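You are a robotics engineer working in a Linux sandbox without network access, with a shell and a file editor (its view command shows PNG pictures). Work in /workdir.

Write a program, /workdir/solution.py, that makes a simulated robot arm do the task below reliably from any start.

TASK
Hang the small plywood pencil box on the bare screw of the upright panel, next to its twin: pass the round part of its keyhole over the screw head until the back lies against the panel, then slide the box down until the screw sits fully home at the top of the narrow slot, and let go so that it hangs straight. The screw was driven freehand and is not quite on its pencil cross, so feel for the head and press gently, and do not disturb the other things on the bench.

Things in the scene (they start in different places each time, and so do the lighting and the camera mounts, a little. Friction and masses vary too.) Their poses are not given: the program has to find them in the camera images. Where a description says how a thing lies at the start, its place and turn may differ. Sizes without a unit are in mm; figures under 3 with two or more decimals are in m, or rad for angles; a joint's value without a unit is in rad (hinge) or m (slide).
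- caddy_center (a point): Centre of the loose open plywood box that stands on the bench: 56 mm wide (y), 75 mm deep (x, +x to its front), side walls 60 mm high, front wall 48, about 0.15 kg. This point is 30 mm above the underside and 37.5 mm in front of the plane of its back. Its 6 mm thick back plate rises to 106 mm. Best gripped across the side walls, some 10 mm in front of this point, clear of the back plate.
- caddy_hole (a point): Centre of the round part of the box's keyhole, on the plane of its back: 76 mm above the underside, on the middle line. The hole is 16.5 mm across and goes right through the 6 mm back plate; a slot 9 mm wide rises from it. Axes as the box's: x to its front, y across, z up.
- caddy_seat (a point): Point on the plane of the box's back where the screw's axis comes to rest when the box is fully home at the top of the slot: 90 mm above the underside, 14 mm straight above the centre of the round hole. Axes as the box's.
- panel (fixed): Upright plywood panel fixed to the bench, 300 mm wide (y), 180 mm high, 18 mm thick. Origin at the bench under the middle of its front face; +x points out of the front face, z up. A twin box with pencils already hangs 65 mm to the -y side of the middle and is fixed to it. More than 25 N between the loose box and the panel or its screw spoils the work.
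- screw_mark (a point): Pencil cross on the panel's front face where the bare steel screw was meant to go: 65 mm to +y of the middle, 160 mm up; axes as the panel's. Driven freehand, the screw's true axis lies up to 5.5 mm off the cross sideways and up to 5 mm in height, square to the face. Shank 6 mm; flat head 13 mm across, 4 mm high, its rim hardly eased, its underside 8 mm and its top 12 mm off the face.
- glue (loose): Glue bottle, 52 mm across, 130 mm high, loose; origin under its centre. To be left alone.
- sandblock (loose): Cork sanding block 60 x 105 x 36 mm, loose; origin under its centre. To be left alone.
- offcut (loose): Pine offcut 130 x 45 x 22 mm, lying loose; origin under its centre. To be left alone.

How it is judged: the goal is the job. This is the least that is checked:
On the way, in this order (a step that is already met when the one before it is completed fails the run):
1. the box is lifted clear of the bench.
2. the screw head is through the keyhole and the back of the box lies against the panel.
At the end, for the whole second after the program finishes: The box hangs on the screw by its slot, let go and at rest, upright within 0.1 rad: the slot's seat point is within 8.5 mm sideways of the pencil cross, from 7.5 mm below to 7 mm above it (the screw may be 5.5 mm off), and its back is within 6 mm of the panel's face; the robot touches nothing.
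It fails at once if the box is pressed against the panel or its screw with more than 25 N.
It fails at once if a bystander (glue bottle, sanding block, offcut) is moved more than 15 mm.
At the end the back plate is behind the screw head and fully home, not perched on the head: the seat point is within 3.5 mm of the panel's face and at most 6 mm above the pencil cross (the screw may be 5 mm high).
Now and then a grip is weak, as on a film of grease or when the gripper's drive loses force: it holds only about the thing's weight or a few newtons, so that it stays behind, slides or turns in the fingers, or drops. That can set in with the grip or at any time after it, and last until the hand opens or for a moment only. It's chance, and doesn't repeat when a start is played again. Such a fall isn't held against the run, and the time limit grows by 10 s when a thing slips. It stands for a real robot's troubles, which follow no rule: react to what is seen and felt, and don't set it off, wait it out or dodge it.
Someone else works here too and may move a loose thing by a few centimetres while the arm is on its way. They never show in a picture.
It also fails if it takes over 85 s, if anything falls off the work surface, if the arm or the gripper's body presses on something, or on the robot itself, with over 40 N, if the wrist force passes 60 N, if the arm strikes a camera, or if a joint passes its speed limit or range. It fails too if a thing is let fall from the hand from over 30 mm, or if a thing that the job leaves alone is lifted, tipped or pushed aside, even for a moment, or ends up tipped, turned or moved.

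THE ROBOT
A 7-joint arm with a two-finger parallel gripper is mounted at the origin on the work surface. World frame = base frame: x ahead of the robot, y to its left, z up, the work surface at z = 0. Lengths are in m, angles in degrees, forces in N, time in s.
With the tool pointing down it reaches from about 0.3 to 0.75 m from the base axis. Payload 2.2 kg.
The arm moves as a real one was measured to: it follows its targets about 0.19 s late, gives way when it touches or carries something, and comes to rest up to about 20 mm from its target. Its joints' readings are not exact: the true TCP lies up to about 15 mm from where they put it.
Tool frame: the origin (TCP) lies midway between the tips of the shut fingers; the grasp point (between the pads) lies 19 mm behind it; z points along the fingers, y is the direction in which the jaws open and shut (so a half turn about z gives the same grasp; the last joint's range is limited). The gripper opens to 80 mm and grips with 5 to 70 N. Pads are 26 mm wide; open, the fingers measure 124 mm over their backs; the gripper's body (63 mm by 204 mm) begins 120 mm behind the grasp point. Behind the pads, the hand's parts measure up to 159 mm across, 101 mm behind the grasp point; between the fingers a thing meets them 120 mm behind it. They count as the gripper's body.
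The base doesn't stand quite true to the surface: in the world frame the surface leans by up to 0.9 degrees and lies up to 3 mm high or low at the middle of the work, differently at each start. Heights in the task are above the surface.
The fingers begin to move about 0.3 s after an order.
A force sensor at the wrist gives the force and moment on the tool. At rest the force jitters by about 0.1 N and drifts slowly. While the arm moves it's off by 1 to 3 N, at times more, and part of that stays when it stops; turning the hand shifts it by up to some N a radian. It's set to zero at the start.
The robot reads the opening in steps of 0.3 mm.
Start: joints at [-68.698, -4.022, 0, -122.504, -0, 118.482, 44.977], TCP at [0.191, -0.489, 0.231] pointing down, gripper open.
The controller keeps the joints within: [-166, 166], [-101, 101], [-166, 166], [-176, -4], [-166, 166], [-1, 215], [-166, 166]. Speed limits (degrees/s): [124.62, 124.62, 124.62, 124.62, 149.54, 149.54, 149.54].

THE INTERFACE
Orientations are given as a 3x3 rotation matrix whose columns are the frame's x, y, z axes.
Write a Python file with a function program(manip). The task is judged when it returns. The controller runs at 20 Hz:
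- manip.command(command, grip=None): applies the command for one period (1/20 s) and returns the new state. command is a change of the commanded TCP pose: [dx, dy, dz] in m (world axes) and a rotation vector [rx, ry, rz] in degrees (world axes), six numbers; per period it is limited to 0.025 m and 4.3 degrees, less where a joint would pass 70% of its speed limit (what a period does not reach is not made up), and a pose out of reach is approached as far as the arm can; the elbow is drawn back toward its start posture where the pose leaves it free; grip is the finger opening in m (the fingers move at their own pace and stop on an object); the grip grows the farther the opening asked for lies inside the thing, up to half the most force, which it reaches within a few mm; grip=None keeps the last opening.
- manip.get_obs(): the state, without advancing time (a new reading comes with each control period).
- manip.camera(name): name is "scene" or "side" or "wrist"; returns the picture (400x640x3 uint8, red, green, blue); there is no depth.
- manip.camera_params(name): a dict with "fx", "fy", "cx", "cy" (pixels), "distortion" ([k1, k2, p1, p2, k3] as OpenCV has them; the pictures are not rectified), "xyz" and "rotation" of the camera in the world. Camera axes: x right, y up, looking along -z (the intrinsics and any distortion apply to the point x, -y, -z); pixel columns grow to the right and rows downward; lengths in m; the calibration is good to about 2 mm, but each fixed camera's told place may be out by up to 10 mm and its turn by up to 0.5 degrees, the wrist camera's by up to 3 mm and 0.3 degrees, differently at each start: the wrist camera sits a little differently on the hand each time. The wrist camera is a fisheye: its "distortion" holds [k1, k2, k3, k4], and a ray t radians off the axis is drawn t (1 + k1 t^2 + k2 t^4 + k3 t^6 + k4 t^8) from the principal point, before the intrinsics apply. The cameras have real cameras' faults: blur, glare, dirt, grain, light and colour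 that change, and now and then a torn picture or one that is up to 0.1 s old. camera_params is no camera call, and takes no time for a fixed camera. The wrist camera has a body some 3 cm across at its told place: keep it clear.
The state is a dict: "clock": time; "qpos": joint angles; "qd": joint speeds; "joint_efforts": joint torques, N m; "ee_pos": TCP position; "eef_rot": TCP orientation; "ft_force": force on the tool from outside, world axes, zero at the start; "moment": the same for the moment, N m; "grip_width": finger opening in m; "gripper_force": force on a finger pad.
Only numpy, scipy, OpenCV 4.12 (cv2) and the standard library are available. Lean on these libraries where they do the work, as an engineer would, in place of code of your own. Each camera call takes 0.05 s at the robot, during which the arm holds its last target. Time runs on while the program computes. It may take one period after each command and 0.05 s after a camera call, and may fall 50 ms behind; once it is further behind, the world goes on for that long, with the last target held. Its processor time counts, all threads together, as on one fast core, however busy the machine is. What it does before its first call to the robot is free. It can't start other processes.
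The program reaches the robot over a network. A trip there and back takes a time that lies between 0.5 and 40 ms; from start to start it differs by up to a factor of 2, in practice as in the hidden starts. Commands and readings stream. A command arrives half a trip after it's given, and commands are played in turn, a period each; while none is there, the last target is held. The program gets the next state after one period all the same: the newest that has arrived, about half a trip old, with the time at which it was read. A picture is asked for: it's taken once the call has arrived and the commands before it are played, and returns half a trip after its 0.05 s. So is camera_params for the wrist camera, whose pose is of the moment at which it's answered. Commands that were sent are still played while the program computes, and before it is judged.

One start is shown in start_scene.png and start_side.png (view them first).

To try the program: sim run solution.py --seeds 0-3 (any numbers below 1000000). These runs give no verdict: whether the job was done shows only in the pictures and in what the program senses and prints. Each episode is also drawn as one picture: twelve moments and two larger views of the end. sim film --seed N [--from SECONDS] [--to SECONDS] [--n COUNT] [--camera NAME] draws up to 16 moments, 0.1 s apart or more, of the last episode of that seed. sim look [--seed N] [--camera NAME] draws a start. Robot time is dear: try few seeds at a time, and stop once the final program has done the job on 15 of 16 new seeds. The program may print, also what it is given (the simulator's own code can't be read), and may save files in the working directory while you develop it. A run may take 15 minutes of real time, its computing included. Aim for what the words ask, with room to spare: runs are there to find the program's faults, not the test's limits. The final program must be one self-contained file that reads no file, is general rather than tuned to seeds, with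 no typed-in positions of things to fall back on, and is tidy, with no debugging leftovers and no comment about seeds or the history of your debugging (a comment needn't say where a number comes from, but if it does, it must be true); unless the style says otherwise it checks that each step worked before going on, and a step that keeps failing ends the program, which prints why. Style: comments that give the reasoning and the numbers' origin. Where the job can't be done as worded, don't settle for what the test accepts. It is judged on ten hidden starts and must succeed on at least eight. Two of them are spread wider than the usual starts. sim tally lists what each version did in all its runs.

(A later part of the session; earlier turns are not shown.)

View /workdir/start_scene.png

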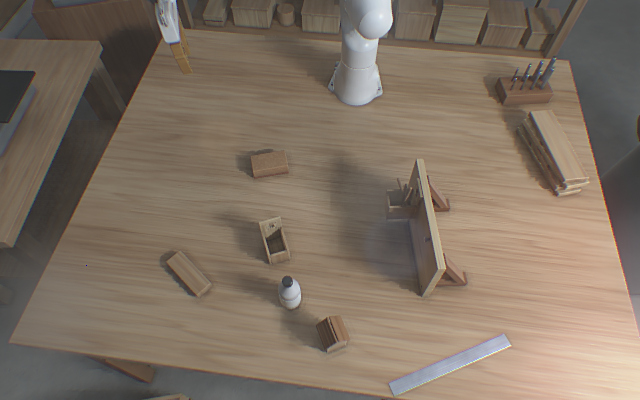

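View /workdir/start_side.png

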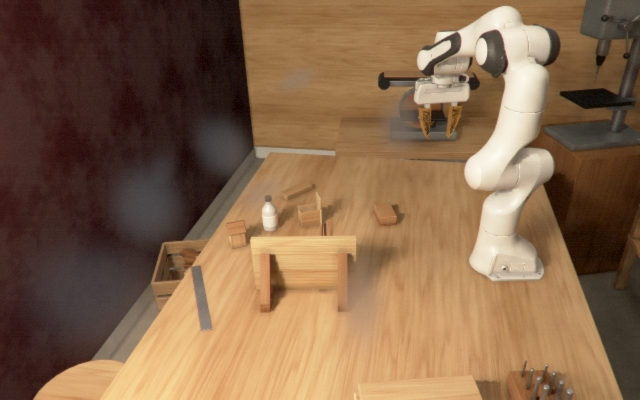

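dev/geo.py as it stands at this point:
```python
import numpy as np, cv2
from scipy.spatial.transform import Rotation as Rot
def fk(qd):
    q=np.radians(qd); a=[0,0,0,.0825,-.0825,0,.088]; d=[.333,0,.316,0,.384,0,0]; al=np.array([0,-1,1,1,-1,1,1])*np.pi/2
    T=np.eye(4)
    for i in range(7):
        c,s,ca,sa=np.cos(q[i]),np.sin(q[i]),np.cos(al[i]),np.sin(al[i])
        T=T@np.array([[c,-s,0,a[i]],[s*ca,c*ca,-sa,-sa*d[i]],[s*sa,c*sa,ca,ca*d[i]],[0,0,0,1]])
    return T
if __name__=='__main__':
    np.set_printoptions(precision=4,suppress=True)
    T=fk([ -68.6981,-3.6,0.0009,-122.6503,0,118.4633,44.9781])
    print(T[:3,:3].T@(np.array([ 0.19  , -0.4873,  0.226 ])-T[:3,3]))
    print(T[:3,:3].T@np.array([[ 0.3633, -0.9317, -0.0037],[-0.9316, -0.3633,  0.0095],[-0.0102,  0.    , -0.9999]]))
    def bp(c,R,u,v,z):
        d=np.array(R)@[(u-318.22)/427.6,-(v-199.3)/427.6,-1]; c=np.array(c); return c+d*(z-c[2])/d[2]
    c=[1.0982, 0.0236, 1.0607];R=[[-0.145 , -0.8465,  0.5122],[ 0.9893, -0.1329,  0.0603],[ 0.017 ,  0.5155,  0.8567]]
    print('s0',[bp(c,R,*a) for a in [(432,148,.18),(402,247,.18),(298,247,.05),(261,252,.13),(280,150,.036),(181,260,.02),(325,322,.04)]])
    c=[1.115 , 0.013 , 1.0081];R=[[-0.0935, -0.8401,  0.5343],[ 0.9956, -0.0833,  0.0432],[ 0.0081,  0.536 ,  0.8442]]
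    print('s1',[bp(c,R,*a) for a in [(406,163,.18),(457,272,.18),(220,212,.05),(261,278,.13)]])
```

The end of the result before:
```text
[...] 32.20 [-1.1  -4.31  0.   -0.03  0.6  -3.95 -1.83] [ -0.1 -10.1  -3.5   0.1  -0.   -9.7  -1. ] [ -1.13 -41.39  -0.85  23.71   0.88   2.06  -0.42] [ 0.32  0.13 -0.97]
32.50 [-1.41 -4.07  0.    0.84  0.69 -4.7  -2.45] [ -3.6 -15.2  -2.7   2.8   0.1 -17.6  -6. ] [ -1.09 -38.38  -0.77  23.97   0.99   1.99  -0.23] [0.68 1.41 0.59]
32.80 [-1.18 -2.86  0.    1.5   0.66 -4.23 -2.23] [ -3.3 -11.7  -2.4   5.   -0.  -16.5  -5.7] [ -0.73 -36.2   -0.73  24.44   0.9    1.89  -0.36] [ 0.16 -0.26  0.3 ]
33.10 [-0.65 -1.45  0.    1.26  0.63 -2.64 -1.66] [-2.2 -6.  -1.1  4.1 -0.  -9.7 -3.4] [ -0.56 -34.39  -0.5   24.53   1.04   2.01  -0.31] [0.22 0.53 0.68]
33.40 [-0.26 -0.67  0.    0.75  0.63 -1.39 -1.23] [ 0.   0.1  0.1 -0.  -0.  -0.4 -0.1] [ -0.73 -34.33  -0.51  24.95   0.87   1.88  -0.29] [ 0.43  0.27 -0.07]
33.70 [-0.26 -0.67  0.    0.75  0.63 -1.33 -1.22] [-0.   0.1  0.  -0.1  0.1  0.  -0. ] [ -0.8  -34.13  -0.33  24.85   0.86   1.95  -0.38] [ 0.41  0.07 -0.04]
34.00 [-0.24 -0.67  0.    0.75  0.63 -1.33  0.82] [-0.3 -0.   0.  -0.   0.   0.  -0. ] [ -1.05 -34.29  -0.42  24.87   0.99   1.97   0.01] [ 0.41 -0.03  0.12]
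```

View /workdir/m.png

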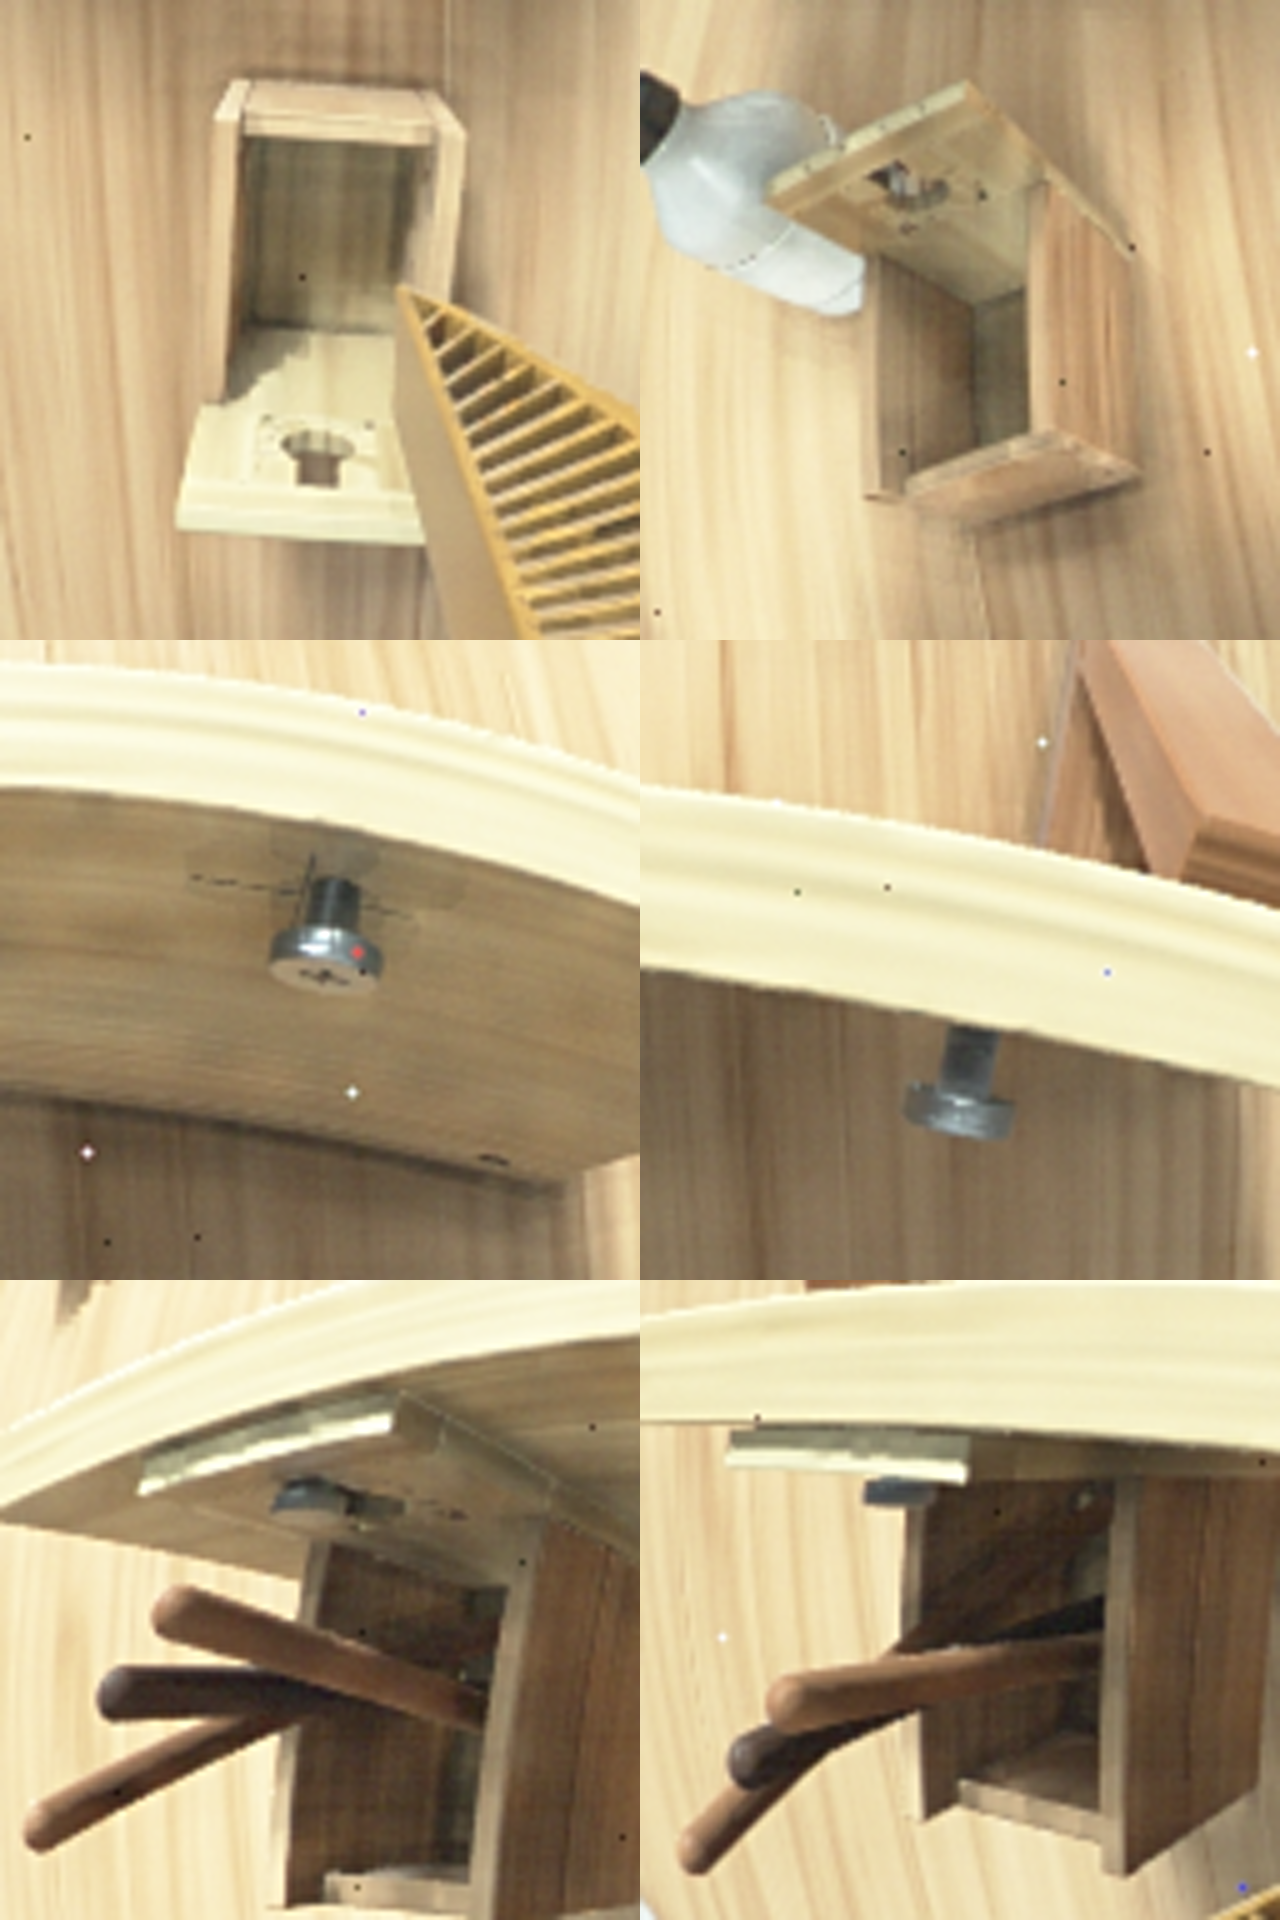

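```bash
cd /workdir; cat >> dev/geo.py <<'E'
def frames(qd):
    q=np.radians(qd); a=[0,0,0,.0825,-.0825,0,.088]; d=[.333,0,.316,0,.384,0,0]; al=np.array([0,-1,1,1,-1,1,1])*np.pi/2
    T=np.eye(4);out=[]
    for i in range(7):
        c,s,ca,sa=np.cos(q[i]),np.sin(q[i]),np.cos(al[i]),np.sin(al[i])
        T=T@np.array([[c,-s,0,a[i]],[s*ca,c*ca,-sa,-sa*d[i]],[s*sa,c*sa,ca,ca*d[i]],[0,0,0,1]]); out.append(T)
    return np.array(out)
def jac(qd,L=.3123):
    F=frames(qd); p=F[-1,:3,3]+L*F[-1,:3,2]
    return np.vstack([np.cross(F[:,:3,2],p-F[:,:3,3]).T,F[:,:3,2].T])
def gbasis(qd):
    F=frames(qd); B=np.zeros((7,28))
    for k in range(7):
        for j in range(k+1):
            z=F[j,:3,2]
            B[j,4*k]=np.cross(z,F[k,:3,3]-F[j,:3,3])[2]
            for c in range(3): B[j,4*k+1+c]=np.cross(z,F[k,:3,c])[2]
    return B
def down(yaw):
    c,s=np.cos(np.radians(yaw)),np.sin(np.radians(yaw)); return np.array([[c,s,0],[s,-c,0],[0,0,-1.]])
E
cat > dev/an2.py <<'E'
import pickle,cv2,numpy as np,sys
sys.path.insert(0,'dev')
from geo import *
np.set_printoptions(precision=2,suppress=True,linewidth=170)
log,pics=pickle.load(open('data/p1.pkl','rb'))
log=[o for o in log if o['clock']<35]
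# friction + gravity from efforts
A=[];b=[]
for o in log:
    G=gbasis(o['qpos'])
    for j in range(7):
        if 1<abs(o['qd'][j])<15:
            r=np.zeros(21);r[j]=np.sign(o['qd'][j]);r[7+j]=np.radians(o['qd'][j]); r[14+j]=0
            A.append(np.r_[G[j],r]);b.append(o['joint_efforts'][j])
A=np.array(A);b=np.array(b);x=np.linalg.lstsq(A,b,rcond=1e-6)[0];print('fric',x[28:35],'visc',x[35:42],np.std(A@x-b))
for L in (.107,.21,.3123):
 for lag in (0,1,2,3):
  A=[];b=[]
  for k,o in enumerate(log):
    if k<5 or o['clock']<7 or np.abs(o['qd']).max()>25: continue
    c=log[k-lag]
    J=jac(o['qpos']);JL=jac(o['qpos'],L)
    e=np.r_[c['cp']-o['ee_pos'],Rot.from_matrix(down(c['cy'])@o['eef_rot'].T).as_rotvec()]
    dq=np.linalg.pinv(J)@e; ex=JL@dq; v=np.radians(o['qd']); vx=JL@v
    M=np.c_[gbasis(o['qpos']),JL[:3].T@ex[:3],JL[3:].T@ex[3:],np.diag(dq),-JL[:3].T@vx[:3],-JL[3:].T@vx[3:],-np.diag(v)]
    A.append(M);b.append(o['joint_efforts'])
  A=np.vstack(A);b=np.concatenate(b);x=np.linalg.lstsq(A,b,rcond=1e-7)[0];print(L,lag,x[28:],(A@x-b).reshape(-1,7).std(0))
E
python3 dev/an2.py
```

```text
fric [0.61 1.38 0.85 0.64 0.5  0.54 0.38] visc [ 0.67 -0.34 -0.19  1.07  6.21  0.33 -0.13] 0.35394544553076146
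0.107 0 [257.    -2.35  -9.92  29.56  51.13  28.78  -4.54  23.28  22.58  35.65  -1.55  -6.06   6.78   6.51   6.59 -11.29   3.55   4.77] [0.35 0.21 0.25 0.17 0.15 0.11 0.12]
0.107 1 [369.65   4.58  -5.01  30.19  43.07  24.37  -2.87  26.33  18.73  41.48  -0.28  -4.09   6.67   3.47   5.14  -8.31   3.22   3.38] [0.33 0.12 0.24 0.11 0.13 0.07 0.08]
0.107 2 [478.12  13.24   6.06  32.08  25.49  18.78  -6.84  26.95  11.65  35.74   0.67  -1.67   6.61  -0.72   3.78  -6.5    2.15   1.75] [0.33 0.15 0.24 0.13 0.12 0.07 0.07]
0.107 3 [516.15  16.43  13.03  35.99  14.38  15.16 -13.95  26.51   8.23  14.78   0.31  -0.69   5.99  -3.17   2.83  -6.25   0.75   0.92] [0.34 0.3  0.25 0.22 0.12 0.09 0.09]
0.21 0 [229.3   -2.59  -1.43  40.48  42.52  24.57   9.6   23.29  22.99  29.35  -2.05  -4.54   9.38   4.93   5.71  -6.89   3.61   5.23] [0.38 0.2  0.25 0.17 0.13 0.12 0.12]
0.21 1 [306.93   2.56   7.78  47.39  35.19  19.41  16.54  27.44  20.73  30.88  -1.23  -2.52   9.86   2.18   4.26  -3.88   3.48   4.19] [0.37 0.11 0.24 0.14 0.13 0.11 0.09]
0.21 2 [365.97   8.45  23.17  54.76  24.45  14.12  19.98  29.7   16.02  22.77  -0.66  -0.64   9.49  -1.08   3.07  -2.44   2.57   2.81] [0.38 0.17 0.24 0.18 0.12 0.12 0.08]
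0.21 3 [374.63  10.54  35.8   59.82  22.42  11.53  19.28  30.28  13.49   5.57  -0.85  -0.41   7.65  -2.96   2.36  -3.11   1.12   1.8 ] [0.38 0.32 0.25 0.26 0.13 0.13 0.1 ]
0.3123 0 [191.49  -3.99   5.22  50.61  42.29  22.39  20.52  23.31  24.31  21.84  -2.66  -3.69  11.4    4.49   5.09  -4.04   3.66   5.75] [0.4  0.19 0.25 0.21 0.14 0.16 0.13]
0.3123 1 [238.56  -1.01  14.92  60.73  39.92  17.68  29.69  28.35  23.9   20.38  -2.2   -2.1   11.86   2.44   3.76  -1.65   3.67   4.97] [0.41 0.13 0.24 0.2  0.13 0.16 0.09]
0.3123 2 [266.02   2.66  30.14  69.32  37.9   13.48  36.47  31.62  21.05  12.22  -1.75  -0.92  10.79  -0.08   2.7   -0.82   2.83   3.64] [0.41 0.21 0.25 0.25 0.13 0.16 0.09]
0.3123 3 [263.09   4.52  45.45  73.23  43.11  11.71  39.3   32.65  18.66  -0.66  -1.63  -1.12   7.97  -2.12   2.02  -2.     1.32   2.34] [0.41 0.35 0.26 0.31 0.13 0.16 0.1 ]
```

```bash
cd /workdir; cat dev/geo.py | sed '/^if __name__/,/^    print(.s1/d' > dev/p2.py; cat >> dev/p2.py <<'E'
import pickle
np.set_printoptions(precision=2,suppress=True,linewidth=170)
KQ=np.diag([40,30,50,25,35,25,10.]);KX=np.diag([400,400,400,15,15,15.]);FR=np.array([.5,1.2,.5,.9,.45,.5,.36])
def program(m):
    log=[]
    class S: pass
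    S.o=m.get_obs();S.cp=np.array([0.191,-0.489,0.231]);S.cR=down(-68.675);S.b=np.zeros(6);S.k=0
    S.hist=[]
    def step(p,R,kp=0,ki=0,ff=0,eps=.05,dith=0):
        o=S.o; S.k+=1
        S.hist.append((p,R)); S.hist=S.hist[-4:]; pd,Rd=S.hist[0]
        e=np.r_[pd-o['ee_pos'],Rot.from_matrix(Rd@o['eef_rot'].T).as_rotvec()]
        e0=np.r_[p-o['ee_pos'],Rot.from_matrix(R@o['eef_rot'].T).as_rotvec()]
        S.b+=ki*.05*e
        J=jac(o['qpos']);JL=jac(o['qpos'],.107);K=JL.T@KX@JL+KQ
        dq=np.degrees(np.linalg.pinv(J)@e0)
        tau=ff*FR*np.clip(dq/eps,-1,1)+dith*FR*np.array([1,1,-1,-1])[(S.k+np.array([0,1,0,1,0,1,0]))%4]
        Ji=np.linalg.pinv(J)
        off=S.b+kp*e+np.linalg.solve(Ji.T@K@Ji,Ji.T@tau)
        tp=p+off[:3];tR=Rot.from_rotvec(off[3:]).as_matrix()@R
        d=tp-S.cp; d*=min(1,.024/max(np.linalg.norm(d),1e-9)); r=Rot.from_matrix(tR@S.cR.T).as_rotvec(); r*=min(1,.073/max(np.linalg.norm(r),1e-9))
        S.o=m.command([*d,*np.degrees(r)]);S.cp=S.cp+d;S.cR=Rot.from_rotvec(r).as_matrix()@S.cR
        e0=np.r_[(p-S.o['ee_pos'])*1e3,np.degrees(Rot.from_matrix(R@S.o['eef_rot'].T).as_rotvec())]
        log.append(dict(S.o,cp=S.cp,cR=S.cR,p=p,R=R,e=e0)); return e0
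    p0=S.cp.copy();p1=np.array([.57,.04,.13])
    for t in np.linspace(0,1,80):
        s=t*t*(3-2*t); step(p0+(p1-p0)*s+[0,0,.15*np.sin(np.pi*s)**.5],down(-68.675+s*146))
    R=down(-68.675+146)
    for _ in range(40): step(p1,R,ki=2)
    for par in (dict(kp=1,ki=3),dict(ki=2,ff=.8),dict(kp=.5,ki=2,ff=.8,eps=.1),dict(ki=2,ff=1,eps=.08),dict(ki=2,dith=1),dict(kp=.5,ki=2,ff=.5,dith=.6)):
        print(par)
        for d in ([0,0,0],[0,0,3],[3,0,3],[3,3,3],[1,2,0]):
            E=np.array([step(p1+np.array(d)*1e-3,R,**par) for _ in range(30)])
            print('  ',np.linalg.norm(E[3::4,:3],axis=1),E[-1],np.std([l['ft_force'] for l in log[-12:]],0))
        E=np.array([step(p1+3e-3*np.array([np.cos(t),0,np.sin(t)]),R,**par) for t in np.arange(70)*.05*2.5])
        P=np.array([l['ee_pos']-p1 for l in log[-50:]])*1e3
        print('  circle',np.hypot(P[::4,0],P[::4,2]),np.abs(P[:,1]).max())
    pickle.dump(log,open('data/p2.pkl','wb'))
E
time sim run dev/p2.py --seeds 2
```

```text
seed 2: ran (73.31 s)
  peaks (forces smoothed over 0.04 s; joint_speed as a share of its limit): {'wrist_N': 0.86, 'joint_speed': 0.19}
  printed:
    {'kp': 1, 'ki': 3}
       [3.82 1.55 1.32 1.12 1.09 0.7  0.43] [-0.31  0.24 -0.11  0.07  0.04 -0.02] [0.14 0.07 0.09]
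       [2.41 1.26 2.25 2.12 2.03 2.02 2.09] [ 1.45  0.49 -1.3   0.02 -0.02  0.01] [0.08 0.07 0.07]
       [4.83 3.25 0.61 0.69 0.4  0.68 0.71] [ 0.42 -0.56  0.04 -0.    0.03 -0.05] [0.1  0.14 0.15]
       [2.65 1.58 1.11 2.24 0.62 1.16 1.07] [-0.25  0.87  0.05 -0.02  0.05 -0.04] [0.15 0.17 0.16]
       [3.32 1.19 1.34 1.26 1.28 1.26 1.28] [-0.48  0.    1.08  0.01 -0.32 -0.02] [0.1  0.11 0.11]
      circle [2.94 3.97 3.68 4.62 4.09 3.75 4.12 2.75 5.09 4.35 3.77 3.97 3.26] 0.26557421723407554
    {'ki': 2, 'ff': 0.8}
       [2.84 1.63 2.14 2.14 2.08 1.51 1.01] [ 0.52  0.04 -0.73 -0.   -0.06  0.01] [0.08 0.15 0.13]
       [1.87 0.68 0.75 0.75 0.74 0.73 0.46] [-0.29 -0.03  0.08 -0.01  0.1   0.  ] [0.08 0.06 0.08]
       [2.24 1.14 0.56 0.27 0.25 0.25 0.25] [-0.24 -0.02 -0.05 -0.    0.02 -0.1 ] [0.09 0.09 0.08]
       [1.8  1.13 0.35 0.51 0.06 0.19 0.2 ] [-0.01 -0.19 -0.04 -0.05  0.01 -0.03] [0.08 0.08 0.06]
       [2.67 1.14 1.79 1.34 0.7  0.33 0.28] [-0.1   0.01  0.28 -0.03 -0.04  0.07] [0.07 0.07 0.09]
      circle [2.78 3.13 4.57 4.96 4.38 4.12 3.33 3.83 5.12 5.3  4.14 4.12 3.69] 0.526317521800268
    {'kp': 0.5, 'ki': 2, 'ff': 0.8, 'eps': 0.1}
       [3.19 2.35 1.63 1.12 0.93 0.74 0.73] [ 0.72 -0.07 -0.1   0.01 -0.06 -0.02] [0.06 0.06 0.06]
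       [2.18 2.01 1.64 1.13 0.95 0.84 0.82] [-0.81 -0.13 -0.07  0.    0.09 -0.01] [0.08 0.07 0.06]
       [2.14 0.8  0.24 0.25 0.25 0.25 0.25] [-0.19  0.01  0.16  0.01  0.03  0.02] [0.05 0.04 0.09]
       [2.73 0.86 0.23 0.24 0.24 0.23 0.23] [ 0.02  0.16  0.16  0.01  0.03 -0.08] [0.06 0.09 0.07]
       [2.8  1.46 1.82 1.03 0.71 0.43 0.28] [ 0.05 -0.22  0.08  0.01 -0.08 -0.02] [0.09 0.07 0.1 ]
      circle [3.26 3.87 4.45 3.63 3.87 3.85 3.08 4.08 4.23 4.14 3.82 4.11 3.19] 1.0261452211834596
    {'ki': 2, 'ff': 1, 'eps': 0.08}
       [3.02 1.6  0.93 0.55 0.48 0.49 0.5 ] [ 0.32 -0.12  0.35 -0.   -0.07  0.02] [0.1  0.07 0.06]
       [2.26 1.97 1.76 0.79 0.3  0.25 0.23] [-0.15 -0.14 -0.12 -0.01  0.05  0.01] [0.07 0.1  0.07]
       [2.29 0.36 0.7  0.4  0.34 0.35 0.35] [-0.01 -0.34  0.03 -0.01 -0.   -0.11] [0.09 0.08 0.06]
       [1.97 0.21 0.31 0.29 0.3  0.3  0.29] [ 0.19 -0.23  0.02 -0.01  0.   -0.07] [0.06 0.04 0.05]
       [2.65 1.52 1.68 1.19 0.85 0.83 0.75] [ 0.27 -0.43  0.43  0.   -0.07 -0.01] [0.09 0.05 0.09]
      circle [3.69 4.07 4.35 3.82 3.42 3.44 3.67 4.25 4.39 4.01 3.6  3.61 3.63] 1.5737363792565697
    {'ki': 2, 'dith': 1}
       [4.22 3.74 3.01 2.19 1.51 1.29 1.47] [-0.92 -1.3   0.71 -0.12  0.04 -0.08] [0.42 0.13 0.11]
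       [3.84 3.55 3.35 2.86 2.19 1.5  0.92] [-0.1  -0.46 -0.29 -0.1  -0.05  0.09] [0.48 0.17 0.15]
       [3.   2.6  2.13 1.66 1.24 0.84 0.47] [-0.31  0.02 -0.31 -0.09 -0.02  0.02] [0.33 0.14 0.12]
       [2.94 2.18 1.44 0.92 0.78 0.89 0.92] [-0.25 -0.67  0.43  0.03 -0.08  0.03] [0.32 0.19 0.17]
       [2.61 1.57 1.58 1.43 1.05 0.71 0.59] [ 0.12  0.25  0.34  0.06  0.12 -0.02] [0.49 0.18 0.16]
      circle [3.01 2.27 2.28 3.96 5.19 5.1  3.91 2.22 1.99 4.22 5.74 5.53 4.38] 1.474537923653818
    {'kp': 0.5, 'ki': 2, 'ff': 0.5, 'dith': 0.6}
       [1.87 1.45 1.76 1.33 0.85 0.52 0.35] [ 0.08 -0.06 -0.29  0.02 -0.01 -0.  ] [0.1  0.06 0.12]
       [2.31 1.52 1.23 0.57 0.35 0.35 0.35] [-0.15 -0.09 -0.31  0.01  0.04 -0.  ] [0.08 0.08 0.09]
       [2.96 1.61 0.61 0.38 0.34 0.34 0.33] [-0.07 -0.32  0.08  0.01  0.01 -0.02] [0.09 0.1  0.1 ]
       [2.47 0.91 0.03 0.04 0.05 0.04 0.04] [-0.03  0.03 -0.   -0.04  0.    0.03] [0.06 0.05 0.09]
       [2.57 1.46 1.62 1.1  0.95 0.84 0.82] [ 0.13 -0.74  0.18 -0.04 -0.03  0.  ] [0.17 0.11 0.13]
      circle [2.41 2.76 4.07 3.97 3.22 3.35 3.04 3.27 4.64 4.73 3.52 3.31 3.36] 0.7765290194304136
seed 2 drawn, picture: /workdir/pics/film_4_2.png
1 run

real	2m2.240s
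user	0m0.062s
sys	0m0.047s
```

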